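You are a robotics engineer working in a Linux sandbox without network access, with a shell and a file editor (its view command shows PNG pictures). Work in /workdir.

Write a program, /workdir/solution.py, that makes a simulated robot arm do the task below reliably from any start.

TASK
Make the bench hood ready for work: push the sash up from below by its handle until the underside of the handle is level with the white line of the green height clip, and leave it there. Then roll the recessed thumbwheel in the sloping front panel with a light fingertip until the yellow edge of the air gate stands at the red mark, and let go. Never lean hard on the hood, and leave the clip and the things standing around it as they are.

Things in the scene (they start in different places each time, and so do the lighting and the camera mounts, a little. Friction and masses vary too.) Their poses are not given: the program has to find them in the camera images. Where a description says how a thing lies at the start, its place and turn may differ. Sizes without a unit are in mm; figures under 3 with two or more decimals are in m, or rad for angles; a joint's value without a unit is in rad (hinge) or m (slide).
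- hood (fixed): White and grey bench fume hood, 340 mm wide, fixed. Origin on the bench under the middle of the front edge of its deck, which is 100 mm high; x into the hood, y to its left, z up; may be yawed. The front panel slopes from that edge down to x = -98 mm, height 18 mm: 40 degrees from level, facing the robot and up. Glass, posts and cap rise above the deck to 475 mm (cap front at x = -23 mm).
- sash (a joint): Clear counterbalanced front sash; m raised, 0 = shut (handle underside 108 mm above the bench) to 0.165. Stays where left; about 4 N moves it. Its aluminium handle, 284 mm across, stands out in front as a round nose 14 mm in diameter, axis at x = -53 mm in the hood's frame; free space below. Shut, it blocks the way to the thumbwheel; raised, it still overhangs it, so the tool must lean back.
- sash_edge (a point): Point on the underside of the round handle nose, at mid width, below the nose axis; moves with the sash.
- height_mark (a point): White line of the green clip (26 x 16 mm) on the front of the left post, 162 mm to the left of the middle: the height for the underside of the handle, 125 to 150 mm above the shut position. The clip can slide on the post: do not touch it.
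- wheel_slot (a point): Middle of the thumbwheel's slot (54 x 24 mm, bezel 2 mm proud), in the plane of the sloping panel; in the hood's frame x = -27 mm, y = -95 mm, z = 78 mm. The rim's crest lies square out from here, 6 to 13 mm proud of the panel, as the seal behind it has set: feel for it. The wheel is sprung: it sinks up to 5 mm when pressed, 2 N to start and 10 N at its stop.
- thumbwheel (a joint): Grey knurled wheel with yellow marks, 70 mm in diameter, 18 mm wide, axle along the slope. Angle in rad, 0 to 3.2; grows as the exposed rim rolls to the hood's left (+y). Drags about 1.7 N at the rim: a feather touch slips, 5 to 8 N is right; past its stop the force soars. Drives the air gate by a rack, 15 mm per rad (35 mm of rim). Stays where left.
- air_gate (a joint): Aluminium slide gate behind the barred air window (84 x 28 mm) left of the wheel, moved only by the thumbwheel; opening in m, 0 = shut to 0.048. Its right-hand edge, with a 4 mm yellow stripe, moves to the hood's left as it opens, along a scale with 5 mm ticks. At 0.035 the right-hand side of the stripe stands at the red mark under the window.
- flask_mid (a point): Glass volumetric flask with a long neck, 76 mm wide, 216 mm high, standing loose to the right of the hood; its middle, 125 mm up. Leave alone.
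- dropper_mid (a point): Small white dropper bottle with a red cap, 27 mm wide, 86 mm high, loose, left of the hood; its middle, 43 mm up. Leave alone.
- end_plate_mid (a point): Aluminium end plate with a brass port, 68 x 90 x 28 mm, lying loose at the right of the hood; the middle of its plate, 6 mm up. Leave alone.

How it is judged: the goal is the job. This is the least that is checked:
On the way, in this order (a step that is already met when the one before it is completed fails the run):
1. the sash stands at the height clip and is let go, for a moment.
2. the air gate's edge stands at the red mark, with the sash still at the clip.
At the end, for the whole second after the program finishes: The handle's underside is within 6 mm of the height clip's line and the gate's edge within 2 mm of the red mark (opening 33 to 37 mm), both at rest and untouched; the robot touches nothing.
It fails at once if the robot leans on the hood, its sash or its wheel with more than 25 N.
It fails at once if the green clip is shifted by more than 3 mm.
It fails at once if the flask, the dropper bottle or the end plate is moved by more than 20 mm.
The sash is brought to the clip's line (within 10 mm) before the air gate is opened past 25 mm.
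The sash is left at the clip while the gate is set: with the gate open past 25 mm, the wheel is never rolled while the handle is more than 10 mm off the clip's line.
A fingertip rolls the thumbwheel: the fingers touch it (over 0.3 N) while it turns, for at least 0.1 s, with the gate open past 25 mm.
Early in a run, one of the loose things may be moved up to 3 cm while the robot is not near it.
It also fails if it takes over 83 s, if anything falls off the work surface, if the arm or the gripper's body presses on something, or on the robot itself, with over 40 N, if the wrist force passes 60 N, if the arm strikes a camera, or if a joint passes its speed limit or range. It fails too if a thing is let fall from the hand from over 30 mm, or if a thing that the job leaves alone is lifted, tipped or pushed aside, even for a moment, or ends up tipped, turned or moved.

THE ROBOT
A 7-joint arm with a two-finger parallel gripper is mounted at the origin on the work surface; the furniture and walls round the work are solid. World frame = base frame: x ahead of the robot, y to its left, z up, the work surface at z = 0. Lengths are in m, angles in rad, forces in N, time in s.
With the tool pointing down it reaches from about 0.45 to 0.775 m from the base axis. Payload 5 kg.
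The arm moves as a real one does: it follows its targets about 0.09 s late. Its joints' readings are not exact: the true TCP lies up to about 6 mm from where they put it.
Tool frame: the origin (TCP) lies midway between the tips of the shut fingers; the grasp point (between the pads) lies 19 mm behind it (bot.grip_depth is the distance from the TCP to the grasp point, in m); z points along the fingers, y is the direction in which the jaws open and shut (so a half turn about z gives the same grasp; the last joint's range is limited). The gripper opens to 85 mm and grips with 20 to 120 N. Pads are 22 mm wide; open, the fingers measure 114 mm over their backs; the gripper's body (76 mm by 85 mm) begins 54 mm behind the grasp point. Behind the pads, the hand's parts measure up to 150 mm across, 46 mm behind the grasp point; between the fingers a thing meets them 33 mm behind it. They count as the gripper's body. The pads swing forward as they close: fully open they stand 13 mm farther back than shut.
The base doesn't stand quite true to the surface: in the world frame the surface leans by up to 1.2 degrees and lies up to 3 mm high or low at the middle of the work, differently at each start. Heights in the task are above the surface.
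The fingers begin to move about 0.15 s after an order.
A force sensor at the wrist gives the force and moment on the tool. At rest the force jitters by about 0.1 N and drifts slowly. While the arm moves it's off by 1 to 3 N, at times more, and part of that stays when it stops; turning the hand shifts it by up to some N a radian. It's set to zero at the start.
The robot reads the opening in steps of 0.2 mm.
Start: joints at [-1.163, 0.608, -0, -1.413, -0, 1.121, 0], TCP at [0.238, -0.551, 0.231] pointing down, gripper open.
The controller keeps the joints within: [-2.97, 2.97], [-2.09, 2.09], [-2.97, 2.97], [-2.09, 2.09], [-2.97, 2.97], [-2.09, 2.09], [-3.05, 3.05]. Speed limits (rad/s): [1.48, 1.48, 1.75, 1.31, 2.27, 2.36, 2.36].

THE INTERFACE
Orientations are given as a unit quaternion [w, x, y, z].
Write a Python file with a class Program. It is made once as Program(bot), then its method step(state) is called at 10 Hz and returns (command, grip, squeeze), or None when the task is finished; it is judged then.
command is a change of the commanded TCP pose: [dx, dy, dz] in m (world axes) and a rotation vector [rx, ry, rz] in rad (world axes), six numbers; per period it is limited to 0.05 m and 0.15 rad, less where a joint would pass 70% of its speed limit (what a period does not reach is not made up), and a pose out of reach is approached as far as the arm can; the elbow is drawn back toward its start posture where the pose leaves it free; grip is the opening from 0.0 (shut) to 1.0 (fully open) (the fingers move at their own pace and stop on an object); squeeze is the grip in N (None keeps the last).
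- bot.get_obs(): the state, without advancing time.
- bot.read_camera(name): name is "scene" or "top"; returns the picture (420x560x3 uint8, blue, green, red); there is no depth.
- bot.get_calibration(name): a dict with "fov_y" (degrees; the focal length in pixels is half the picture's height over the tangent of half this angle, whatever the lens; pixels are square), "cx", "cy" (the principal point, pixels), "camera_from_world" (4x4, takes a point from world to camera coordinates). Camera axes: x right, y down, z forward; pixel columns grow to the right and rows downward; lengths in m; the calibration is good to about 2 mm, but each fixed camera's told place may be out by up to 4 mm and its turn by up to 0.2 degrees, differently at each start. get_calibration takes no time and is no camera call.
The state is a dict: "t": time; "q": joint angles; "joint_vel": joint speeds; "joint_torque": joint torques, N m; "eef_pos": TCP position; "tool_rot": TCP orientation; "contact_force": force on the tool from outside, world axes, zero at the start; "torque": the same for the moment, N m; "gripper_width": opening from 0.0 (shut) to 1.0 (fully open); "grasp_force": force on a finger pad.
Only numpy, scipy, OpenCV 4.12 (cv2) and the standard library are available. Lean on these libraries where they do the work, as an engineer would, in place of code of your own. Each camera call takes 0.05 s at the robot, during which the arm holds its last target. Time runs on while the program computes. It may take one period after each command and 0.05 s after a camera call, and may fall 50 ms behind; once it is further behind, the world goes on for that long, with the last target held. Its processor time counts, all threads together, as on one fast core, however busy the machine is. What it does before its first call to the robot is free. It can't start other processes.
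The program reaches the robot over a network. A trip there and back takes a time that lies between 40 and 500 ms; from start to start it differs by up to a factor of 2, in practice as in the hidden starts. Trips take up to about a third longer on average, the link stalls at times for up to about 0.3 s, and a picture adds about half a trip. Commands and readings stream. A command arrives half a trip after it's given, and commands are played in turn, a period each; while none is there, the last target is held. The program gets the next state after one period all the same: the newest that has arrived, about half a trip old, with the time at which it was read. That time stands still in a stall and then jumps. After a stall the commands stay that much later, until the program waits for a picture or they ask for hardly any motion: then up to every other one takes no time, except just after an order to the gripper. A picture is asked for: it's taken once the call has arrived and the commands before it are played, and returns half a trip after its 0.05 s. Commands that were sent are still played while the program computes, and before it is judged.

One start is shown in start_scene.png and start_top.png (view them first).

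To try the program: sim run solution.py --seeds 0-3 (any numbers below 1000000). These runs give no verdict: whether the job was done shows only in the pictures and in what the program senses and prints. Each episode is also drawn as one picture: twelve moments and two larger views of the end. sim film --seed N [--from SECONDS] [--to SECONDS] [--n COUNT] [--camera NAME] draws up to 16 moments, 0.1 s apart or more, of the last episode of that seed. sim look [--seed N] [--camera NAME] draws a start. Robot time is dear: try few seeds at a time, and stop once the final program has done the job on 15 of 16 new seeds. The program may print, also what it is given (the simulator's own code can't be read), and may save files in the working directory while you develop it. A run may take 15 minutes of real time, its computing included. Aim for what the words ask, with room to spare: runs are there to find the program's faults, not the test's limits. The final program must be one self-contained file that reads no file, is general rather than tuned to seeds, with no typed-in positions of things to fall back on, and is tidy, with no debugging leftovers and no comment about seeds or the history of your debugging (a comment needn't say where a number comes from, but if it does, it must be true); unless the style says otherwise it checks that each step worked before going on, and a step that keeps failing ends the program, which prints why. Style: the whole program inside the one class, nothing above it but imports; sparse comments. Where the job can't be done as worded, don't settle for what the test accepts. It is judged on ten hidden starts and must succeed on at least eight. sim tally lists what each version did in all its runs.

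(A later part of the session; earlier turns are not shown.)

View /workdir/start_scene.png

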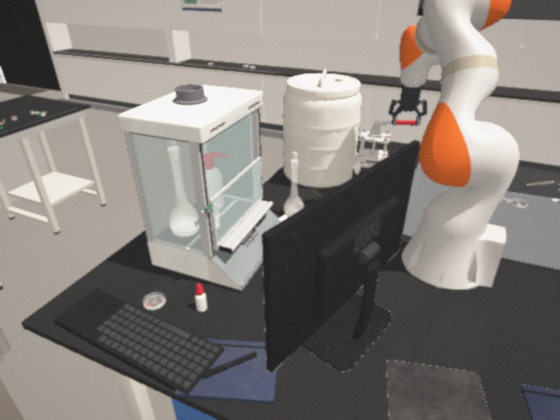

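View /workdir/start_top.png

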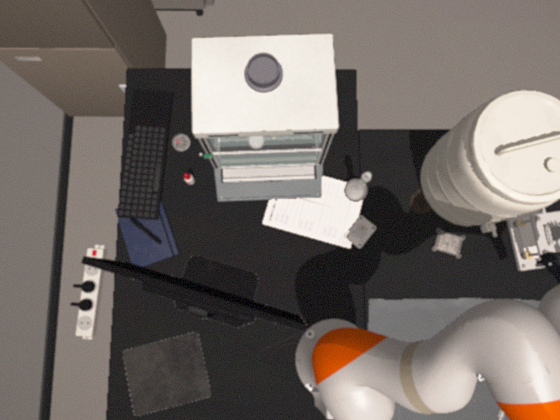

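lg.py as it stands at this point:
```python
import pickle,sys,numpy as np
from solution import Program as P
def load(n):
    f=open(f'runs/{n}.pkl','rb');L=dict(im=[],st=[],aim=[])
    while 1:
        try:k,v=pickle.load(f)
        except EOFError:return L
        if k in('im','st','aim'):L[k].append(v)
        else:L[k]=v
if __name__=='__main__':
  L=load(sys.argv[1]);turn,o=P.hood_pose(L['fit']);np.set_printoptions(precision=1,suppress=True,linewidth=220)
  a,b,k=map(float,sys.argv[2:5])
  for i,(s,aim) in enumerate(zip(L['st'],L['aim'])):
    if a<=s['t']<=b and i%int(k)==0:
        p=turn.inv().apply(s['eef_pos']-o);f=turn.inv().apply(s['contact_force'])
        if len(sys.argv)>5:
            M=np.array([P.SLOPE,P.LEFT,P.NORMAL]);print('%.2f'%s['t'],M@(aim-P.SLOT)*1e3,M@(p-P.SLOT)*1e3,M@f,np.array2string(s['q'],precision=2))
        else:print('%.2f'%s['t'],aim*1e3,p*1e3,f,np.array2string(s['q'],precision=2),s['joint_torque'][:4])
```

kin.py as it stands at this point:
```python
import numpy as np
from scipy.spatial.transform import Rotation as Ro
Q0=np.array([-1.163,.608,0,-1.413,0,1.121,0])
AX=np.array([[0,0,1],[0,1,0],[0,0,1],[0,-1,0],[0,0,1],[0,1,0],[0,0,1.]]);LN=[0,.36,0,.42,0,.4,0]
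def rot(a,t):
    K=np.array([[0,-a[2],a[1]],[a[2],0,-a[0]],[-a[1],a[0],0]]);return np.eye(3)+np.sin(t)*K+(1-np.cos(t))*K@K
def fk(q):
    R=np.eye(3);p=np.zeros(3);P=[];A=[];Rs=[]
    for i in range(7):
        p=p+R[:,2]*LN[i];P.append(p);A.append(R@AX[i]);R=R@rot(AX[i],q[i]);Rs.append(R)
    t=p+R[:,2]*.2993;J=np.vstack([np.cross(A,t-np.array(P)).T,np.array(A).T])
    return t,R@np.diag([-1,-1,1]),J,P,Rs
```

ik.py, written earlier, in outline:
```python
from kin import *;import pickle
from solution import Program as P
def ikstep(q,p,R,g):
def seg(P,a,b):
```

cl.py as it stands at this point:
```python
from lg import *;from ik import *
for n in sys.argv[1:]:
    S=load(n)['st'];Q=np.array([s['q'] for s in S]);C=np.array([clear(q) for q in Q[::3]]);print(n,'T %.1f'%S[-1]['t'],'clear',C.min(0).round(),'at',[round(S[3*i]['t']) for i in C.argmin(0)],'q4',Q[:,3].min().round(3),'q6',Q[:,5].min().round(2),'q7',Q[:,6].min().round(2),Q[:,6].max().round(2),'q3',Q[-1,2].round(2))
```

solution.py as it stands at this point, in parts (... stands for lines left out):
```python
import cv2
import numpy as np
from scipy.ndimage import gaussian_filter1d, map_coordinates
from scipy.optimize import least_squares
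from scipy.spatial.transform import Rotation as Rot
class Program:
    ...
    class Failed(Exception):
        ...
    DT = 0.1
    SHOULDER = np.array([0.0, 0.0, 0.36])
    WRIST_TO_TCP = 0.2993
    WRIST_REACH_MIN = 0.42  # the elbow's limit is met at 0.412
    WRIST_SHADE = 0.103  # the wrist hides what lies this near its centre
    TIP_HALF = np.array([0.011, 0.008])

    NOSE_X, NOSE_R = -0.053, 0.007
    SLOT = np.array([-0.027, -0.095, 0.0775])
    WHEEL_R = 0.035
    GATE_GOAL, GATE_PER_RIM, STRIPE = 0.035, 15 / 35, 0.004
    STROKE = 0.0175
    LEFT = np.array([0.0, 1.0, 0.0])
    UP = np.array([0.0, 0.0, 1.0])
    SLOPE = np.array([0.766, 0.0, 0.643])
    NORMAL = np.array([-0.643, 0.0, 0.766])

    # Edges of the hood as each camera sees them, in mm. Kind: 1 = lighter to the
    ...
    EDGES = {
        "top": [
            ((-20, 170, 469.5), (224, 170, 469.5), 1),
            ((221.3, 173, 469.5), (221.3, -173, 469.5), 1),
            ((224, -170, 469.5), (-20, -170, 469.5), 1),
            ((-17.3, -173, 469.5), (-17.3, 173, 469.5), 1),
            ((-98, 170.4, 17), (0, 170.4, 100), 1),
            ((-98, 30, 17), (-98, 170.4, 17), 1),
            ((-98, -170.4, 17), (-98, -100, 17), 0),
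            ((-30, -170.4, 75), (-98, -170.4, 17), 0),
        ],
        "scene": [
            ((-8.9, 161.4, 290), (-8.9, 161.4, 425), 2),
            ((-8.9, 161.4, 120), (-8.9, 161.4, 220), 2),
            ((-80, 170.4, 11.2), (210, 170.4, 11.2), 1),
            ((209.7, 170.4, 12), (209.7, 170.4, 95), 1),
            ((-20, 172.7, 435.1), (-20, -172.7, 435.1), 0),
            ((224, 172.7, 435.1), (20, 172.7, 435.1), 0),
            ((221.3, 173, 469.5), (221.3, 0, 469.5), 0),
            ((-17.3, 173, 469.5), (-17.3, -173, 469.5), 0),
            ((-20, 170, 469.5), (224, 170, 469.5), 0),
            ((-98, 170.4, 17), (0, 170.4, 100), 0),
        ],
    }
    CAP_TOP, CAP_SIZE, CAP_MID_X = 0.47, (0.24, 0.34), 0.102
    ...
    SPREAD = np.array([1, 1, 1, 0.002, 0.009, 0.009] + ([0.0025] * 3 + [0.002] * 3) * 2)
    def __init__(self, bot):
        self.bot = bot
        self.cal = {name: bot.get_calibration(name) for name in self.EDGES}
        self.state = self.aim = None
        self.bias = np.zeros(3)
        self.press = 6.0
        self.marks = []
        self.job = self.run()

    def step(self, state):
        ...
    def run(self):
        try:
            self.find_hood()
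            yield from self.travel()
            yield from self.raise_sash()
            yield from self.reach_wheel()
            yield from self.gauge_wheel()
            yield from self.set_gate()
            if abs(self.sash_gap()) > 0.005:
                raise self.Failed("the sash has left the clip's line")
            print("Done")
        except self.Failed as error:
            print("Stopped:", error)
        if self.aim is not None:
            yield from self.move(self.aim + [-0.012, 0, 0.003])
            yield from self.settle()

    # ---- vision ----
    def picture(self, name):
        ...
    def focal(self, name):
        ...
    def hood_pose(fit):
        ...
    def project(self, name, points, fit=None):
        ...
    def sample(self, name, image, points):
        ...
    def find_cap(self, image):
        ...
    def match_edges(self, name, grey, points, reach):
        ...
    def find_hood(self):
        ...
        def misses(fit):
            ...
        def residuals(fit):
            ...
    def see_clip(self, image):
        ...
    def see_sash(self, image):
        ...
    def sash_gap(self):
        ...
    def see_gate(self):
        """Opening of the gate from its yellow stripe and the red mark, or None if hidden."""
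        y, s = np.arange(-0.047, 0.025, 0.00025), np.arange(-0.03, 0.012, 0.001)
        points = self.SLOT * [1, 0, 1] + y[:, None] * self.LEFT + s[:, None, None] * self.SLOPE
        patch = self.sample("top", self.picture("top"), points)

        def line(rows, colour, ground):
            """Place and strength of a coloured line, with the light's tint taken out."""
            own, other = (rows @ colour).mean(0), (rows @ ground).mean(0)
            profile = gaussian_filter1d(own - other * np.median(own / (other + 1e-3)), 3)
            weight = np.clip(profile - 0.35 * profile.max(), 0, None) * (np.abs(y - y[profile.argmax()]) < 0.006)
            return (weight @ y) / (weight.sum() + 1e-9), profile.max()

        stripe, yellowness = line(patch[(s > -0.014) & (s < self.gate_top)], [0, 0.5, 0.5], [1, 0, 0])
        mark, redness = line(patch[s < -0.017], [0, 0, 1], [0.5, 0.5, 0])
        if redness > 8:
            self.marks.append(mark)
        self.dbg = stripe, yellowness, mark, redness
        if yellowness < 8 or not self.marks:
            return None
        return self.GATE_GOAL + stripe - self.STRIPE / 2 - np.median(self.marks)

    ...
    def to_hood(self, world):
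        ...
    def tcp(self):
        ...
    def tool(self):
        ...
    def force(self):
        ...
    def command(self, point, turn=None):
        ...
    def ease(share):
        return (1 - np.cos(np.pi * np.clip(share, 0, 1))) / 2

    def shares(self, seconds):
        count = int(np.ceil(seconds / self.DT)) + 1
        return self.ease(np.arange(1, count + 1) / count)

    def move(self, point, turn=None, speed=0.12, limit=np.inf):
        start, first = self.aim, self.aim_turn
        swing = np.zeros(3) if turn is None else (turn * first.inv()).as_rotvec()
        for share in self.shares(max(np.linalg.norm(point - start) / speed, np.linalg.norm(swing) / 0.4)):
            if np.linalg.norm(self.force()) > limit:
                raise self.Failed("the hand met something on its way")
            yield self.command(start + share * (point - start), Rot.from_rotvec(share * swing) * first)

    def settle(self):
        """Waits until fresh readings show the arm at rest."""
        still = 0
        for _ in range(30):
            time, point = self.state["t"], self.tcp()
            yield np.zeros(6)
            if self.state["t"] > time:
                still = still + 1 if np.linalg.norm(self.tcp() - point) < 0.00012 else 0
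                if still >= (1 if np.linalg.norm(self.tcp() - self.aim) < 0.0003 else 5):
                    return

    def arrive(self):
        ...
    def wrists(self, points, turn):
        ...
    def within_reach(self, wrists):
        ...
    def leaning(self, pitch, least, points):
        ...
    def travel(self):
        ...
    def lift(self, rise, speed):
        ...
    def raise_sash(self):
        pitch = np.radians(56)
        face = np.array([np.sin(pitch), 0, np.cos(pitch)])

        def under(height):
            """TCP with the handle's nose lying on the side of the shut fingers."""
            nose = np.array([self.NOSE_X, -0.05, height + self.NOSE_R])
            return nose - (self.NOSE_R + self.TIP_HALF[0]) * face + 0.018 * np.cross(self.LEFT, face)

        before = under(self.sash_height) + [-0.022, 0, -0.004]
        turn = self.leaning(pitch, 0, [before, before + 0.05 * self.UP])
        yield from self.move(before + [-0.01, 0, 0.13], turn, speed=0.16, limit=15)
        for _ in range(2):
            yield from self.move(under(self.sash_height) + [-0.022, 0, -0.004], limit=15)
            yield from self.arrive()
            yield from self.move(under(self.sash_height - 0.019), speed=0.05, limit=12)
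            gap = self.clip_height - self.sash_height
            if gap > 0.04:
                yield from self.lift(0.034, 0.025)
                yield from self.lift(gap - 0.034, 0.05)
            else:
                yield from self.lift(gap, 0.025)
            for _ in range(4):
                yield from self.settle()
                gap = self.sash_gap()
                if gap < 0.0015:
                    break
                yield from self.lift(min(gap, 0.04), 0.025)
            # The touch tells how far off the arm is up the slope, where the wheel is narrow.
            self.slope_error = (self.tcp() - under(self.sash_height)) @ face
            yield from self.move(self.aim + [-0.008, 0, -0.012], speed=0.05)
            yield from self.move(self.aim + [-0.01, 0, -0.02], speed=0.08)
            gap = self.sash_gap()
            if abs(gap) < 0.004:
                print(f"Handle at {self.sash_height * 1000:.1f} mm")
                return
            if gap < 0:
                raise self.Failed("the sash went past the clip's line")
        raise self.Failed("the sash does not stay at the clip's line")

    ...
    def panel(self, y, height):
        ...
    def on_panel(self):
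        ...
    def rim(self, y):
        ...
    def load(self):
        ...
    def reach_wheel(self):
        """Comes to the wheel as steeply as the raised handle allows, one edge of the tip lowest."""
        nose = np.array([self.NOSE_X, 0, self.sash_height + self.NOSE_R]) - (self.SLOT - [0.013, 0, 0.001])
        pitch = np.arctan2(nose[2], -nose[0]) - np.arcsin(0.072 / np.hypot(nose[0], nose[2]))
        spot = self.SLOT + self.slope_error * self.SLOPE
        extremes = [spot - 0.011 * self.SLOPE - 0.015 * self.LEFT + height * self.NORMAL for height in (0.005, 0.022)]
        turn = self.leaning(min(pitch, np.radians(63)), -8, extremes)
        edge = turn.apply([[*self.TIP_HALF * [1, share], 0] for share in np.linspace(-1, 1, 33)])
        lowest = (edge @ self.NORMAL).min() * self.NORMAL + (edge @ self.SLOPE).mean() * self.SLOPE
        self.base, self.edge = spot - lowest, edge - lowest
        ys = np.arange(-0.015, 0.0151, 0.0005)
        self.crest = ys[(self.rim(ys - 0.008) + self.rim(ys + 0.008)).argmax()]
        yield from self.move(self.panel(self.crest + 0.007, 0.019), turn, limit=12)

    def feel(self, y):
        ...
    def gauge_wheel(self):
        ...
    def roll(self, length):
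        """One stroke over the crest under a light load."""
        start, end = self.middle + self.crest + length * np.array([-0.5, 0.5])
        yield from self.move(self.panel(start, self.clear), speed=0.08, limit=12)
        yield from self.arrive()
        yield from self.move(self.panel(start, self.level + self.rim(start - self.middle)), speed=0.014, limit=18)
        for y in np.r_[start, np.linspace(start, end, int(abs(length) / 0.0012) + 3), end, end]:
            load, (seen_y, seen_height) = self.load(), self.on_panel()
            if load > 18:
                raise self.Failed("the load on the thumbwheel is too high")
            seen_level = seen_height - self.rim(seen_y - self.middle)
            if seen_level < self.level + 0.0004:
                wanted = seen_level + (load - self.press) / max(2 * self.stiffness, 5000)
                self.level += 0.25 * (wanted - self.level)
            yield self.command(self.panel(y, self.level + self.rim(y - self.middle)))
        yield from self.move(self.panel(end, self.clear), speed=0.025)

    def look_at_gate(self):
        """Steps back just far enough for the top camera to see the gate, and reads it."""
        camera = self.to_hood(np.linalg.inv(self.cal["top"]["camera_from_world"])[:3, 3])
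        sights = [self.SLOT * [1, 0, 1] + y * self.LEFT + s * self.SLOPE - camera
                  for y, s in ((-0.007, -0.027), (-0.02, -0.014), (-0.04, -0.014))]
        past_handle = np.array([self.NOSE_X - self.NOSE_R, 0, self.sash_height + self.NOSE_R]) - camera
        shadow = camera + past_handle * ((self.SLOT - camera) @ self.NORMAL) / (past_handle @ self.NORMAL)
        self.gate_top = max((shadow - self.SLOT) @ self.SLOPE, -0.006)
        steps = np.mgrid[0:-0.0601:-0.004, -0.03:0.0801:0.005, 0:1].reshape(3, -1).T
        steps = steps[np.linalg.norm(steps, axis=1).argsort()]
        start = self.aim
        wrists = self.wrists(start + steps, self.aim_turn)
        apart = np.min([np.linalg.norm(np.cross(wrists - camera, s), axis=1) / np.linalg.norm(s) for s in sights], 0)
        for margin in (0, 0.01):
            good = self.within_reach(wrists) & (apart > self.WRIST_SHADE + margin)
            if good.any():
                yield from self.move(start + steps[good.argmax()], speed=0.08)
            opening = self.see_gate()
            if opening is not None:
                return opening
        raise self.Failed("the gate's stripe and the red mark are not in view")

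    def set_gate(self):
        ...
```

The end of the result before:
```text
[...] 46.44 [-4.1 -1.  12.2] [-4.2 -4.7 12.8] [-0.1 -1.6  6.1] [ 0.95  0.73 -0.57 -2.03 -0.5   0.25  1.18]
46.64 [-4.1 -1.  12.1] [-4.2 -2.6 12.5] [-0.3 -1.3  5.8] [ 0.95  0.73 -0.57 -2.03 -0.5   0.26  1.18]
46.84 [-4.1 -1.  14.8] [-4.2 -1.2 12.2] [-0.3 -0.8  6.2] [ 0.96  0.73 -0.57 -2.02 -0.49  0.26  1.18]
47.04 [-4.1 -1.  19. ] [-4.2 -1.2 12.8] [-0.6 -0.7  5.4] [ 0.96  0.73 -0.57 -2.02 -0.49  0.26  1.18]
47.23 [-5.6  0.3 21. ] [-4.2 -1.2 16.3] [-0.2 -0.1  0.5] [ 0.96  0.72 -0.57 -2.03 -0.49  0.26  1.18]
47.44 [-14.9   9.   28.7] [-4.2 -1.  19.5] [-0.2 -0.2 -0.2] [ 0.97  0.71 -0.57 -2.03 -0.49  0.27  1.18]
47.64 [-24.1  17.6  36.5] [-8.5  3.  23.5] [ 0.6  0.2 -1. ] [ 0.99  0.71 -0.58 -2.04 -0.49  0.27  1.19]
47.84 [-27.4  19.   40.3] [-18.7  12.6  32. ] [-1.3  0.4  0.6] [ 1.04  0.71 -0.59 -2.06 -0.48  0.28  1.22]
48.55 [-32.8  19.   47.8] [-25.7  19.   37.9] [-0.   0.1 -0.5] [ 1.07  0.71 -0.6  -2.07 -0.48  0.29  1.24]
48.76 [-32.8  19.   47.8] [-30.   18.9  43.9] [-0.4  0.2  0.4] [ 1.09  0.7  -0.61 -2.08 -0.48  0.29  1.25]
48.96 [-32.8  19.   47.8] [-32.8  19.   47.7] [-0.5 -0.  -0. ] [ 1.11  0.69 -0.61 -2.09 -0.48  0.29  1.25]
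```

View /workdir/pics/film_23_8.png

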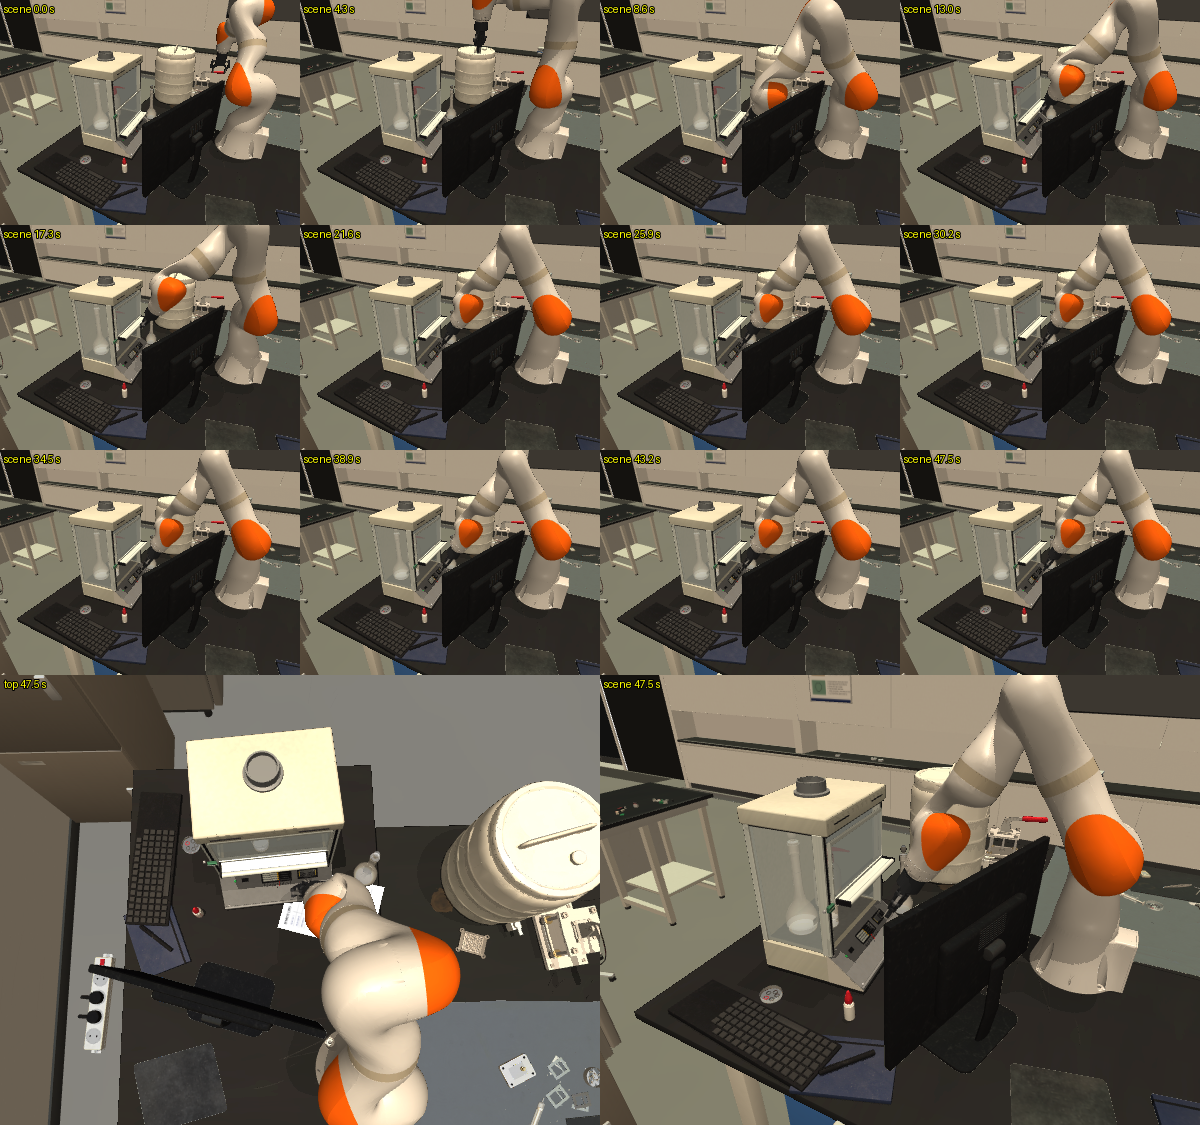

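```bash
cd /workdir; cat > a4.py <<'E'
from lg import *;from kin import *
np.set_printoptions(precision=1,suppress=True,linewidth=200);M=np.array([P.SLOPE,P.LEFT,P.NORMAL])
for n,t0,t1 in((167005,25,47),(145906,25,36),(174636,24,36)):
    L=load(n);S=[s for s in L['st'] if t0<s['t']<t1];turn,o=P.hood_pose(L['fit']);print(n)
    Fh=np.array([M@turn.inv().apply(s['contact_force']) for s in S]);Ph=np.array([M@(turn.inv().apply(s['eef_pos']-o)-P.SLOT) for s in S])*1e3
    free=Ph[:,2]>Ph[:,2].min()+4.5;F0=np.mean([s['contact_force'] for s,f in zip(S,free) if f],0);T0=np.mean([s['torque'] for s,f in zip(S,free) if f],0)
    k=0
    for s,f,p in zip(S,Fh,Ph):
        R=Ro.from_quat(s['tool_rot'],scalar_first=True).inv();F=R.apply(s['contact_force']-F0);T=R.apply(s['torque']-T0)
        if np.linalg.norm(F)>3.8:
            k+=1
            if k%3==0:r=np.cross(F,T)/(F@F);print('  %.1f'%s['t'],p,f,(r+F*(.2183-r[2])/F[2])[:2]*1e3,'grasp %.1f'%s['grasp_force'])
E
python3 a4.py
```

```text
167005
  28.4 [-7.7 -2.5 10.2] [-1.1 -1.  20.4] [8.5 3. ] grasp 10.4
  28.7 [-7.7 -2.5 10.2] [-1.1 -1.  20.5] [5.3 3.2] grasp 10.4
  29.0 [-7.7 -2.5 10.2] [-1.1 -0.8 20.7] [6.1 4.9] grasp 10.4
  29.3 [-7.6 -2.6 10.7] [-0.  -0.9 10.3] [9.4 4. ] grasp 5.4
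  35.2 [-7.5 -7.5 10.8] [ 0.6 -1.8  3.6] [ 14.4 -27.6] grasp 2.1
  35.5 [-7.5 -4.4 11.2] [ 1.  -2.2  3.3] [-3.8 -2.1] grasp 2.1
  35.8 [-7.5 -1.2 11.6] [ 1.1 -2.   3. ] [-7.1 -8.6] grasp 1.9
  36.5 [-7.5  6.1 11.5] [ 0.2 -1.2  3. ] [28.7 -4.3] grasp 1.8
  39.0 [-7.5 -7.7 10.6] [0.2 0.1 5.8] [ 9.7 -7.5] grasp 3.1
  39.2 [-7.5 -5.5 10.9] [ 0.1 -2.6  4.4] [ 25.5 -15.4] grasp 2.7
  39.5 [-7.5 -2.3 11.4] [ 0.5 -2.4  3.7] [ 12.8 -11. ] grasp 2.3
  39.8 [-7.5  0.5 11.6] [ 0.4 -2.2  3.5] [ 21.5 -12.4] grasp 2.0
  40.1 [-7.5  3.2 11.6] [ 0.9 -2.2  3.4] [ -1.2 -25. ] grasp 2.0
  40.4 [-7.5  6.1 11.4] [ 0.6 -1.2  3.2] [ 1.8 -2.4] grasp 2.0
  42.9 [-7.5 -7.5 10.6] [ 0.9 -2.5  5.3] [-0.  -8.5] grasp 3.2
  43.2 [-7.5 -4.5 11. ] [ 1.1 -2.4  5. ] [-8.3 -0.2] grasp 2.7
  43.5 [-7.5 -1.4 11.4] [ 0.6 -2.4  3.6] [ 12.6 -13.7] grasp 2.3
  43.8 [-7.5  2.1 11.6] [ 0.8 -1.9  3.3] [ 2.3 -4.9] grasp 2.0
  44.1 [-7.5  5.2 11.5] [ 1.2 -1.3  4.1] [-15.1   8.7] grasp 2.0
145906
  26.8 [ -4.2 -14.5  13.4] [-0.5  0.7  4.4] [-7.4 -3.7] grasp 2.1
  27.1 [ -4.2 -14.5  13.1] [-0.5  0.4  4.8] [-6.6 -4.9] grasp 2.3
  27.4 [ -4.2 -14.5  12.5] [-0.4  0.6  5.8] [ -8.4 -15.6] grasp 2.7
  30.6 [ -4.2 -14.9  13.1] [-0.6  1.1  4.9] [11.8  4.5] grasp 2.3
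  30.9 [ -4.2 -14.9  12.4] [-0.9  0.5  6.1] [20.9 -3.9] grasp 2.7
  31.2 [ -4.2 -12.4  12.9] [-0.4 -2.7  5.6] [ 11.7 -13. ] grasp 2.9
  31.5 [-4.2 -9.1 13.1] [-0.3 -2.   5.4] [ 3.3 -3.1] grasp 2.8
  31.8 [-4.2 -5.8 13. ] [-0.7 -1.1  5.9] [17.5  6.8] grasp 2.8
  32.1 [-4.2 -2.5 12.6] [-0.2 -1.   6.3] [ 3.7 -5.4] grasp 2.9
  32.4 [-4.2 -1.  12.4] [-0.5 -0.4  6.1] [11.2  2.9] grasp 2.9
  35.5 [ -4.2 -14.9  12.6] [-0.4  0.6  5.8] [  7.8 -15.5] grasp 2.6
  35.8 [ -4.2 -14.4  12.6] [-0.3 -2.6  5.4] [  2.2 -13.7] grasp 2.8
174636
  24.1 [-4.1 -0.6 11.2] [-2.2  0.7 11.2] [12.3 -8.1] grasp 5.7
  26.9 [ -4.  -14.5  11.5] [-1.2 -0.1  6. ] [ 14.  -19.1] grasp 2.9
  27.9 [ -4.  -14.6  11.6] [-1.  -0.5  5.1] [  0.3 -18.3] grasp 2.4
  28.2 [ -4.  -14.6  11.6] [-1.4 -0.5  4.8] [14.2 -9.4] grasp 2.5
  31.5 [ -4.  -14.7  11.6] [-0.9 -0.5  5. ] [ 5.1 -2.8] grasp 2.4
  31.8 [ -4.  -12.   12.1] [-0.7 -3.1  4.2] [  1.6 -42.8] grasp 2.1
  32.1 [-4.  -8.8 12.3] [-1.  -2.1  4.8] [ 3.5 -4. ] grasp 2.4
  32.4 [-4.  -6.1 12.3] [-1.  -1.5  5.6] [8.1 6.4] grasp 2.7
  32.7 [-4.  -2.7 12. ] [-1.  -1.4  6.3] [ 4.7 -8.8] grasp 3.0
  35.6 [ -4.  -14.9  11.6] [-0.6 -0.1  4.1] [ -7.1 -29.8] grasp 1.9
  35.9 [ -4.  -13.7  11.9] [-1.2 -3.   3.2] [ 23.2 -55.2] grasp 1.6
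```

```bash
cd /workdir; python3 - <<'E'
s=open('solution.py').read()
a=s.index("    def feel");b=s.index("    def roll")
s=s[:a]+'''    def descend(self, y, load, lead):
        """Lowers the fingertip until it bears a load; returns the height at which it did and
        the stiffness there. The target leads the last reading by little, as the link may
        stall and the wheel may meet its stop at any depth."""
        height = (self.aim - self.base) @ self.NORMAL
        trace = [(0.0, self.on_panel()[1]), (self.load(), self.on_panel()[1])]
        while trace[-1][0] < load:
            if trace[-1][1] < -0.007 or self.state["t"] > 60:
                raise self.Failed("the fingertip did not find the thumbwheel")
            height = max(height - lead / 4, min(height, trace[-1][1] - lead))
            yield self.command(self.panel(y, height))
            trace.append((self.load(), self.on_panel()[1]))
        met = np.interp(load, *zip(*trace[-2:]))
        yield self.command(self.panel(y, met))
        lighter = [seen for seen in trace if seen[0] < load - 2] or trace[:1]
        return met, (load - lighter[-1][0]) / max(lighter[-1][1] - met, 1e-4)

    def feel(self, y):
        yield from self.arrive()
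        touch, _ = yield from self.descend(y, 1.3, 0.0012)
        return touch

    def gauge_wheel(self):
        """Feels both flanks of the rim for its middle, then presses to learn how it gives."""
        left_y, right_y = self.crest + 0.007, self.crest - 0.007
        left = yield from self.feel(left_y)
        yield from self.move(self.panel(left_y, left + 0.0035), speed=0.03)
        yield from self.move(self.panel(right_y, left + 0.0035), speed=0.05)
        right = yield from self.feel(right_y)
        shifts = np.arange(-0.012, 0.0121, 0.0001)
        misfit = self.rim(left_y - shifts) - self.rim(right_y - shifts) - (left - right)
        self.middle = shifts[((misfit / 0.0002) ** 2 + (shifts / 0.004) ** 2).argmin()]
        drop = self.rim(right_y - self.middle)
        self.clear = right - drop + 0.003
        yield from self.hold(3)
        yield from self.settle()
        pressed, self.stiffness = yield from self.descend(right_y, self.press - 0.5, 0.0005)
        self.level = pressed - drop
        yield from self.move(self.panel(right_y, self.clear), speed=0.03)

'''+s[b:]
s=s.replace("    def settle(self):",'''    def hold(self, periods):
        for _ in range(periods):
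            yield np.zeros(6)

    def settle(self):''')
s=s.replace("STROKE = 0.0175","STROKE = 0.015")
s=s.replace("np.r_[start, np.linspace","np.r_[start, start, np.linspace")
s=s.replace('''            seen_level = seen_height''','''            if load > self.press + 3:
                self.stiffness = 10000.0
            seen_level = seen_height''')
s=s.replace("max(2 * self.stiffness, 5000)","np.clip(2 * self.stiffness, 6000, 16000)")
s=s.replace('''        if self.aim is not None:
            yield from self.move(self.aim + [-0.012, 0, 0.003])
            yield from self.settle()
''','''            if self.aim is not None:
                yield from self.move(self.aim - [0.012, 0, 0])
        if self.aim is not None:
            yield from self.settle()
''')
open('solution.py','w').write(s)
w=open('wrap.txt').read().replace("F[-int(abs(l)/.0012)-7:]","F[-int(abs(l)/.0012)-5:-1]").replace("        F=np.array(F[","        pk=max(F); F=np.array(F[").replace("F.max(),F.mean()","pk,F.mean()");open('wrap.txt','w').write(w)
E
cat solution.py wrap.txt > dev.py; cat >> dev.py <<'E'
_Q=Program
class Program(_Q):
    def run(s):
        s.find_hood(); yield from s.travel(); yield from s.raise_sash(); yield from s.reach_wheel()
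        b=s.base
        for ds,y in((0,0),(-.007,0),(.007,0),(0,.008),(-.024,0)):
            s.base=b+ds*s.SLOPE
            yield from s.move(s.panel(y,.0135 if ds>-.02 else .008),speed=.05)
            h=yield from s.feel(y)
            yield from s.hold(3); yield from s.settle()
            p=yield from s.descend(y,8.5,.0005)
            print(ds,y,'touch %.2f pressed %.2f k %.0f'%(h*1e3,p[0]*1e3,p[1]))
            yield from s.move(s.panel(y,.0135),speed=.05)
        s.base=b; s.middle,s.clear,s.level,s.stiffness=-.0052,.013,.0083,10000
        for k in range(3):
            yield from s.roll(-.014); yield from s.look_at_gate()
E
sim run dev.py --seeds 8-8
```

```text
seed 8: ran (62.66 s, 0.17 s of it while the program computed)
  peaks (forces smoothed over 0.04 s; joint_speed as a share of its limit): {'wrist_N': 20.63, 'joint_speed': 0.69}
  printed:
    log 167005
    Hood x, y, yaw [0.597 0.227 0.081]; clip at 247.5 mm
    Handle at 247.6 mm
    0 0 touch 9.49 pressed 7.73 k 12774
    -0.007 0 touch 9.32 pressed 7.20 k 8473
    0.007 0 touch 9.68 pressed 7.81 k 10963
    0 0.008 touch 9.60 pressed 7.38 k 8567
    -0.024 0 touch -0.48 pressed -0.92 k 23071
      roll -14.0 (gate -6.00) F 3.2..6.9 mean 5.4
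      see 53.0 open 5.53 stripe -35.50 (44) mark -8.03 (40) at [-8. -8. 10.]
      roll -14.0 (gate -6.00) F 4.0..7.4 mean 5.7
      see 56.9 open -0.23 stripe -41.24 (41) mark -8.00 (42) at [-8. -8. 10.]
      roll -14.0 (gate -6.00) F 3.6..7.8 mean 5.9
      see 60.9 open -0.29 stripe -41.32 (41) mark -8.11 (41) at [-8. -8. 10.]
seed 8 drawn, picture: /workdir/pics/film_24_8.png
1 run
```

```bash
cd /workdir; python3 - <<'E'
s=open('solution.py').read()
s=s.replace('''            print("Done")
''','''            yield from self.move(self.aim + 0.012 * self.UP)
            print("Done")
''').replace("self.crest + 0.007, 0.019)","self.crest + 0.007, 0.02)")
open('solution.py','w').write(s)
E
cat > fake.py <<'E'
from ik import *;import itertools,io,contextlib
D=pickle.load(open('d/s0.pkl','rb'))
class B:
    def get_calibration(s,n):return D['cal'][n]
def go(x,y,yaw,clip,err):
    p=P(B());p.fit=np.r_[x,y,yaw,np.zeros(15)];p.turn,p.origin=P.hood_pose(p.fit);p.clip_height,p.sash_height=clip,.112
    q=Q0.copy();t,R=fk(q)[:2];R=Ro.from_matrix(R);Q=[];W=[];ph=[]
    def gap():
        if p.tcp()[0]>-.062:p.sash_height=p.tcp()[2]+.0135-err/.56
        return clip-p.sash_height
    p.sash_gap=gap;p.see_gate=lambda:.01
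    def job():
        p.ph=0;yield from p.travel();p.ph=1;yield from p.raise_sash();p.ph=2;yield from p.reach_wheel();p.ph=3
        p.middle,p.clear,p.level,p.stiffness,p.press=0,.012,.006,1600,0
        for k in range(90):yield p.command(p.panel(p.crest,.02-k*.00015))
        for k in range(6):yield from p.roll(.015);yield from p.look_at_gate()
        yield from p.move(p.aim+.012*p.UP)
    J=job();n=0
    while 1:
        p.state=dict(t=n*.1,eef_pos=t,tool_rot=R.as_quat(scalar_first=True),contact_force=np.zeros(3));n+=1
        try:c=next(J)
        except StopIteration:break
        except P.Failed as e:return (x,y,yaw,str(e))
        t=t+c[:3];R=Ro.from_rotvec(c[3:])*R
        if c.any():q=ikstep(q,t,R.as_matrix(),.045)
        Q.append(q);W.append(np.linalg.norm(t-R.apply([0,0,.2993])-P.SHOULDER));ph.append(p.ph)
    Q,W,ph=map(np.array,(Q,W,ph));C=np.array([clear(q) for q in Q[::5]])
    return x,y,yaw,[int(W[ph==k].min()*1e3) for k in range(4)],C.min(0).round().tolist(),np.abs(Q[:,4:]).max(0).round(1).tolist(),np.abs(np.diff(Q,axis=0)).max().round(2).item()
if __name__=='__main__':
    from multiprocessing import Pool
    A=[(x,y,yaw,.235,.002) for (x,y) in[(.55,.16),(.55,.24),(.58,.14),(.58,.2),(.62,.11),(.62,.22),(.66,.19),(.69,.09)] for yaw in(-.16,0,.08,.15)]
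    for r in Pool(4).starmap(go,A):print(*r)
E
OMP_NUM_THREADS=1 python3 fake.py | grep -v Handle
```

```text
0.55 0.16 -0.16 [581, 419, 426, 424] [93.0, 98.0, 131.0] [1.2, 1.6, 2.0] 0.13
0.55 0.16 0 [578, 415, 422, 424] [88.0, 86.0, 127.0] [1.3, 1.6, 2.0] 0.14
0.55 0.16 0.08 [578, 416, 421, 420] [83.0, 75.0, 125.0] [1.3, 1.6, 2.0] 0.14
0.55 0.16 0.15 [578, 414, 421, 422] [78.0, 68.0, 122.0] [1.4, 1.6, 2.0] 0.13
0.55 0.24 -0.16 [601, 420, 426, 424] [100.0, 84.0, 108.0] [1.2, 1.6, 2.1] 0.12
0.55 0.24 0 [599, 417, 424, 421] [97.0, 78.0, 108.0] [1.3, 1.6, 2.0] 0.13
0.55 0.24 0.08 [598, 417, 423, 419] [94.0, 76.0, 108.0] [1.4, 1.6, 2.0] 0.13
0.55 0.24 0.15 [597, 418, 423, 420] [91.0, 72.0, 107.0] [1.4, 1.6, 2.0] 0.14
0.58 0.14 -0.16 [596, 419, 426, 425] [89.0, 111.0, 164.0] [1.3, 1.6, 2.0] 0.13
0.58 0.14 0 [595, 416, 421, 421] [85.0, 104.0, 161.0] [1.4, 1.6, 2.0] 0.14
0.58 0.14 0.08 [595, 417, 420, 419] [83.0, 102.0, 158.0] [1.4, 1.6, 2.0] 0.14
0.58 0.14 0.15 [597, 416, 419, 420] [80.0, 133.0, 156.0] [1.6, 1.6, 2.0] 0.14
0.58 0.2 -0.16 [601, 417, 425, 419] [97.0, 110.0, 147.0] [1.3, 1.6, 2.1] 0.13
0.58 0.2 0 [601, 419, 423, 419] [93.0, 106.0, 149.0] [1.4, 1.6, 2.0] 0.13
0.58 0.2 0.08 [601, 418, 421, 420] [92.0, 110.0, 147.0] [1.4, 1.6, 2.0] 0.14
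0.58 0.2 0.15 [601, 418, 420, 420] [89.0, 110.0, 145.0] [1.5, 1.6, 2.0] 0.14
0.62 0.11 -0.16 [601, 417, 423, 420] [94.0, 158.0, 211.0] [1.5, 1.6, 2.0] 0.14
0.62 0.11 0 [601, 417, 410, 425] [96.0, 173.0, 209.0] [1.5, 1.6, 2.0] 0.14
0.62 0.11 0.08 [601, 416, 411, 437] [94.0, 173.0, 208.0] [1.6, 1.6, 2.0] 0.15
0.62 0.11 0.15 [601, 415, 412, 449] [91.0, 173.0, 206.0] [1.7, 1.6, 2.0] 0.14
0.62 0.22 -0.16 [601, 421, 429, 429] [96.0, 135.0, 184.0] [1.7, 1.6, 2.3] 0.13
0.62 0.22 0 [601, 419, 426, 433] [99.0, 146.0, 193.0] [1.7, 1.6, 2.2] 0.14
0.62 0.22 0.08 [601, 417, 427, 441] [101.0, 154.0, 198.0] [1.8, 1.6, 2.3] 0.18
0.62 0.22 0.15 [601, 417, 429, 450] [100.0, 158.0, 201.0] [1.8, 1.6, 2.2] 0.15
0.66 0.19 -0.16 [601, 443, 452, 455] [86.0, 154.0, 232.0] [1.1, 1.6, 1.7] 0.12
0.66 0.19 0 [601, 433, 447, 468] [90.0, 175.0, 247.0] [0.8, 1.6, 1.1] 0.1
0.66 0.19 0.08 [601, 431, 446, 477] [96.0, 193.0, 258.0] [0.6, 1.6, 0.8] 0.11
0.66 0.19 0.15 [601, 432, 447, 487] [103.0, 209.0, 268.0] [0.4, 1.6, 0.5] 0.11
0.69 0.09 -0.16 [601, 442, 456, 476] [92.0, 208.0, 288.0] [0.7, 1.6, 1.1] 0.1
0.69 0.09 0 [601, 441, 456, 496] [111.0, 238.0, 304.0] [0.4, 1.6, 0.5] 0.11
0.69 0.09 0.08 [601, 445, 459, 508] [122.0, 252.0, 314.0] [0.2, 1.6, 0.4] 0.11
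0.69 0.09 0.15 [601, 450, 464, 521] [131.0, 266.0, 320.0] [0.1, 1.6, 0.5] 0.11
```

```bash
cd /workdir; python3 - <<'E'
s=open('solution.py').read()
s=s.replace('''            yield self.command(start + share * (point - start), Rot.from_rotvec(share * swing) * first)
''','''            way, way_turn = start + share * (point - start), Rot.from_rotvec(share * swing) * first
            arm = self.wrists(way, way_turn) - self.to_hood(self.SHOULDER)
            bow = max((self.WRIST_REACH_MIN - 0.002) / np.linalg.norm(arm) - 1, 0) * arm
            yield self.command(way + bow, way_turn)
''').replace('''    def move(self, point, turn=None, speed=0.12, limit=np.inf):
''','''    def move(self, point, turn=None, speed=0.12, limit=np.inf):
        """A straight move, bowed outwards where it would fold the elbow to its limit."""
''')
open('solution.py','w').write(s)
s=open('fake.py').read()
s=s.replace("C.min(0).round().tolist()","C[ph[::5]<2].min(0)[:2].round().tolist(),C[ph[::5]>=2].min(0)[:2].round().tolist()").replace(",(.62,.22),(.66,.19),(.69,.09)",",(.66,.19)").replace("(-.16,0,.08,.15)","(-.16,0,.15)")
open('fake.py','w').write(s)
E
OMP_NUM_THREADS=1 python3 fake.py | grep -v Handle; sed -i 's/pitch = np.radians(56)/pitch = np.radians(59)/' solution.py; echo;OMP_NUM_THREADS=1 python3 fake.py | grep -v Handle
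```

```text
0.55 0.16 -0.16 [581, 419, 426, 424] [93.0, 113.0] [95.0, 98.0] [1.2, 1.6, 2.0] 0.13
0.55 0.16 0 [578, 418, 422, 424] [88.0, 111.0] [91.0, 86.0] [1.3, 1.6, 2.0] 0.14
0.55 0.16 0.15 [578, 418, 421, 422] [78.0, 106.0] [87.0, 68.0] [1.4, 1.6, 2.0] 0.13
0.55 0.24 -0.16 [601, 420, 426, 424] [100.0, 88.0] [105.0, 84.0] [1.2, 1.6, 2.1] 0.12
0.55 0.24 0 [599, 417, 424, 421] [97.0, 91.0] [102.0, 78.0] [1.3, 1.6, 2.0] 0.13
0.55 0.24 0.15 [597, 418, 423, 420] [91.0, 91.0] [99.0, 72.0] [1.4, 1.6, 2.0] 0.14
0.58 0.14 -0.16 [596, 419, 426, 425] [94.0, 138.0] [89.0, 111.0] [1.3, 1.6, 2.0] 0.13
0.58 0.14 0 [595, 418, 421, 421] [89.0, 138.0] [85.0, 104.0] [1.4, 1.6, 2.0] 0.14
0.58 0.14 0.15 [597, 418, 419, 420] [80.0, 133.0] [98.0, 141.0] [1.6, 1.6, 2.0] 0.14
0.58 0.2 -0.16 [601, 418, 425, 419] [99.0, 120.0] [97.0, 110.0] [1.3, 1.6, 2.1] 0.13
0.58 0.2 0 [601, 419, 423, 419] [94.0, 124.0] [93.0, 106.0] [1.4, 1.6, 2.0] 0.13
0.58 0.2 0.15 [601, 418, 420, 420] [89.0, 122.0] [91.0, 110.0] [1.5, 1.6, 2.0] 0.14
0.62 0.11 -0.16 [601, 418, 423, 420] [98.0, 171.0] [94.0, 158.0] [1.5, 1.6, 2.0] 0.14
0.62 0.11 0 [601, 417, 417, 425] [96.0, 173.0] [130.0, 188.0] [1.5, 1.6, 2.0] 0.14
0.62 0.11 0.15 [601, 418, 417, 449] [91.0, 172.0] [127.0, 192.0] [1.7, 1.6, 2.0] 0.14
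0.66 0.19 -0.16 [601, 443, 452, 455] [86.0, 154.0] [109.0, 207.0] [1.1, 1.6, 1.7] 0.12
0.66 0.19 0 [601, 433, 447, 468] [90.0, 175.0] [123.0, 214.0] [0.8, 1.6, 1.1] 0.1
0.66 0.19 0.15 [601, 432, 447, 487] [103.0, 209.0] [135.0, 234.0] [0.4, 1.6, 0.5] 0.11

0.55 0.16 -0.16 [581, 418, 426, 425] [98.0, 122.0] [95.0, 98.0] [1.2, 1.6, 1.9] 0.12
0.55 0.16 0 [578, 418, 423, 423] [91.0, 120.0] [91.0, 86.0] [1.3, 1.6, 1.9] 0.13
0.55 0.16 0.15 [578, 418, 421, 421] [82.0, 114.0] [87.0, 67.0] [1.3, 1.6, 1.9] 0.14
0.55 0.24 -0.16 [601, 419, 427, 423] [104.0, 99.0] [105.0, 83.0] [1.2, 1.6, 2.0] 0.12
0.55 0.24 0 [599, 418, 425, 421] [100.0, 103.0] [102.0, 78.0] [1.2, 1.6, 1.9] 0.13
0.55 0.24 0.15 [597, 418, 423, 420] [96.0, 101.0] [99.0, 72.0] [1.3, 1.6, 1.9] 0.14
0.58 0.14 -0.16 [596, 420, 426, 422] [98.0, 148.0] [89.0, 113.0] [1.2, 1.6, 1.9] 0.13
0.58 0.14 0 [595, 419, 424, 423] [93.0, 146.0] [85.0, 105.0] [1.3, 1.6, 1.9] 0.13
0.58 0.14 0.15 [597, 418, 419, 419] [86.0, 142.0] [97.0, 153.0] [1.6, 1.6, 1.9] 0.13
0.58 0.2 -0.16 [601, 418, 426, 419] [101.0, 133.0] [97.0, 109.0] [1.2, 1.6, 1.9] 0.13
0.58 0.2 0 [601, 418, 423, 422] [99.0, 133.0] [93.0, 108.0] [1.3, 1.6, 1.9] 0.13
0.58 0.2 0.15 [601, 418, 420, 419] [96.0, 133.0] [91.0, 109.0] [1.4, 1.6, 1.8] 0.14
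0.62 0.11 -0.16 [601, 418, 424, 420] [101.0, 178.0] [94.0, 158.0] [1.3, 1.6, 1.9] 0.13
0.62 0.11 0 [601, 418, 417, 424] [101.0, 182.0] [134.0, 203.0] [1.5, 1.6, 1.8] 0.14
0.62 0.11 0.15 [601, 418, 417, 448] [98.0, 181.0] [132.0, 196.0] [1.6, 1.6, 1.8] 0.16
0.66 0.19 -0.16 [601, 454, 456, 454] [91.0, 177.0] [109.0, 213.0] [0.9, 1.6, 1.5] 0.11
0.66 0.19 0 [601, 445, 458, 467] [96.0, 194.0] [123.0, 226.0] [0.6, 1.6, 1.0] 0.1
0.66 0.19 0.15 [601, 445, 460, 486] [107.0, 220.0] [135.0, 243.0] [0.4, 1.6, 0.4] 0.1
```

```bash
cd /workdir; python3 - <<'E'
s=open('solution.py').read()
s=s.replace("np.radians(59)","np.radians(58)")
s=s.replace("        self.marks = []\n","").replace("self.state = self.aim = None","self.state = self.aim = self.mark = None")
s=s.replace('''        if redness > 8:
            self.marks.append(mark)
        self.dbg = stripe, yellowness, mark, redness
        if yellowness < 8 or not self.marks:
            return None
        return self.GATE_GOAL + stripe - self.STRIPE / 2 - np.median(self.marks)
''','''        if self.mark is None and redness > 8:
            self.mark = mark
        if yellowness < 8 or self.mark is None:
            return None
        return self.GATE_GOAL + stripe - self.STRIPE / 2 - self.mark
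''')
s=s.replace('''        sights = [self.SLOT * [1, 0, 1] + y * self.LEFT + s * self.SLOPE - camera
                  for y, s in ((-0.007, -0.027), (-0.02, -0.014), (-0.04, -0.014))]
''','''        spots = [(-0.005, -0.027 if self.mark is None else -0.01), (-0.02, -0.01), (-0.04, -0.01)]
        sights = [self.SLOT * [1, 0, 1] + y * self.LEFT + s * self.SLOPE - camera for y, s in spots]
''')
open('solution.py','w').write(s)
w=open('wrap.txt').read()
w=w.replace("d=s.dbg; ","").replace("'stripe %.2f (%.0f) mark %.2f (%.0f)'%(d[0]*1e3,d[1],d[2]*1e3,d[3])","'mark',s.mark and round(s.mark*1e3,2)");open('wrap.txt','w').write(w)
E
cat solution.py wrap.txt > dev.py; for s in 4 6 9 11; do sim run dev.py --seeds $s-$s | grep -v -e drawn -e '^1 run'; done; python3 cl.py 168906 145103 175998 158309
```

```text
seed 4: ran (55.3 s, 0.36 s of it while the program computed)
  peaks (forces smoothed over 0.04 s; joint_speed as a share of its limit): {'wrist_N': 7.26, 'joint_speed': 0.52}
  printed:
    log 168906
    Hood x, y, yaw [ 0.593  0.199 -0.129]; clip at 253.8 mm
    Handle at 253.7 mm
      wheel 28.4 slope 8.2 middle -0.0 top 9.2 level 8.2 k 7627 crest 0.0
      see 28.7 open 1.84 mark -6.83 at [-12. -17.   9.]
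      roll 12.9 (gate 5.53) F 2.7..5.7 mean 4.7
      see 32.5 open 7.63 mark -6.83 at [ -8. -24.   9.]
      roll 12.8 (gate 5.50) F 3.2..6.7 mean 5.3
      see 36.5 open 12.6 mark -6.83 at [ -8. -24.   9.]
      roll 12.9 (gate 5.54) F 3.0..6.1 mean 5.0
      see 40.5 open 17.21 mark -6.83 at [ -8. -24.   9.]
      roll 13.3 (gate 5.69) F 2.4..5.6 mean 4.6
      see 44.7 open 23.14 mark -6.83 at [ -8. -23.   9.]
      roll 13.5 (gate 5.78) F 2.8..6.1 mean 4.9
      see 48.7 open 28.74 mark -6.83 at [ -8. -23.   9.]
      roll 13.9 (gate 5.95) F 3.0..6.3 mean 5.2
      see 52.8 open 34.53 mark -6.83 at [ -8. -23.   9.]
    Gate at 34.8 mm
    Done
seed 6: ran (40.98 s, 0.1 s of it while the program computed)
  peaks (forces smoothed over 0.04 s; joint_speed as a share of its limit): {'wrist_N': 10.11, 'joint_speed': 0.58}
  printed:
    log 145103
    Hood x, y, yaw [ 0.619  0.146 -0.039]; clip at 236.7 mm
    Handle at 236.3 mm
      wheel 27.0 slope 1.8 middle -6.2 top 10.6 level 10.2 k 17661 crest 2.5
      see 27.1 open 16.68 mark -8.48 at [-9. -4. 10.]
      roll 14.3 (gate 6.11) F 3.3..6.0 mean 4.7
      see 30.6 open 22.8 mark -8.48 at [-9.  3. 10.]
      roll 14.2 (gate 6.10) F 3.9..6.2 mean 5.1
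      see 34.4 open 28.7 mark -8.48 at [-9.  3. 10.]
      roll 14.4 (gate 6.19) F 3.9..6.3 mean 5.3
      see 38.2 open 34.32 mark -8.48 at [-9.  4. 10.]
    Gate at 34.7 mm
    Done
seed 9: ran (49.9 s, 0.32 s of it while the program computed)
  peaks (forces smoothed over 0.04 s; joint_speed as a share of its limit): {'wrist_N': 8.31, 'joint_speed': 0.7}
  printed:
    log 175998
    Hood x, y, yaw [0.63  0.157 0.081]; clip at 248.9 mm
    Handle at 248.7 mm
      wheel 28.2 slope 1.6 middle -7.0 top 12.6 level 10.2 k 2821 crest 4.5
      see 28.3 open 4.56 mark -7.45 at [-10.  -2.  12.]
      roll 14.2 (gate 6.09) F 4.5..6.8 mean 5.3
      see 32.0 open 10.62 mark -7.45 at [-10.   5.  12.]
      roll 14.2 (gate 6.09) F 4.0..7.1 mean 5.0
      see 35.9 open 16.55 mark -7.45 at [-10.   5.  12.]
      roll 14.3 (gate 6.12) F 4.6..8.2 mean 5.1
      see 39.7 open 22.95 mark -7.45 at [-10.   5.  12.]
      roll 14.2 (gate 6.08) F 4.3..8.2 mean 5.0
      see 43.6 open 29.1 mark -7.45 at [-10.   5.  12.]
      roll 14.0 (gate 6.02) F 4.7..8.2 mean 5.1
      see 47.4 open 34.65 mark -7.45 at [-10.   5.  12.]
    Gate at 34.9 mm
    Done
seed 11: ran (49.38 s, 0.23 s of it while the program computed)
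  peaks (forces smoothed over 0.04 s; joint_speed as a share of its limit): {'wrist_N': 9.48, 'joint_speed': 0.54}
  printed:
    log 158309
    Hood x, y, yaw [ 0.567  0.173 -0.14 ]; clip at 242.2 mm
    Handle at 242.0 mm
      wheel 29.2 slope 7.8 middle 1.4 top 5.6 level 4.9 k 7224 crest -7.5
      see 29.9 open 14.27 mark -8.08 at [-38.  21.   7.]
      roll 12.1 (gate 5.18) F 2.5..4.1 mean 3.0
      see 34.3 open 20.1 mark -8.08 at [-26.  15.   7.]
      roll 11.8 (gate 5.07) F 3.1..6.5 mean 4.0
      see 38.4 open 24.62 mark -8.08 at [-26.  15.   7.]
      roll 11.9 (gate 5.12) F 3.3..6.9 mean 4.2
      see 42.5 open 29.72 mark -8.08 at [-26.  15.   7.]
      roll 12.1 (gate 5.18) F 3.2..7.1 mean 4.0
      see 46.8 open 34.91 mark -8.08 at [-26.  15.   7.]
    Gate at 35.0 mm
    Done
168906 T 53.9 clear [101. 136. 174.] at [10, 9, 8] q4 -2.067 q6 0.07 q7 -0.0 1.89 q3 -0.27
145103 T 39.5 clear [ 95. 163. 214.] at [10, 9, 7] q4 -2.072 q6 -0.08 q7 -0.0 1.87 q3 -0.02
175998 T 48.5 clear [ 88. 154. 232.] at [10, 8, 8] q4 -2.07 q6 -0.04 q7 -0.0 1.57 q3 0.35
158309 T 48.0 clear [ 95. 113. 145.] at [45, 30, 8] q4 -2.067 q6 0.25 q7 -0.0 1.94 q3 -0.64
```

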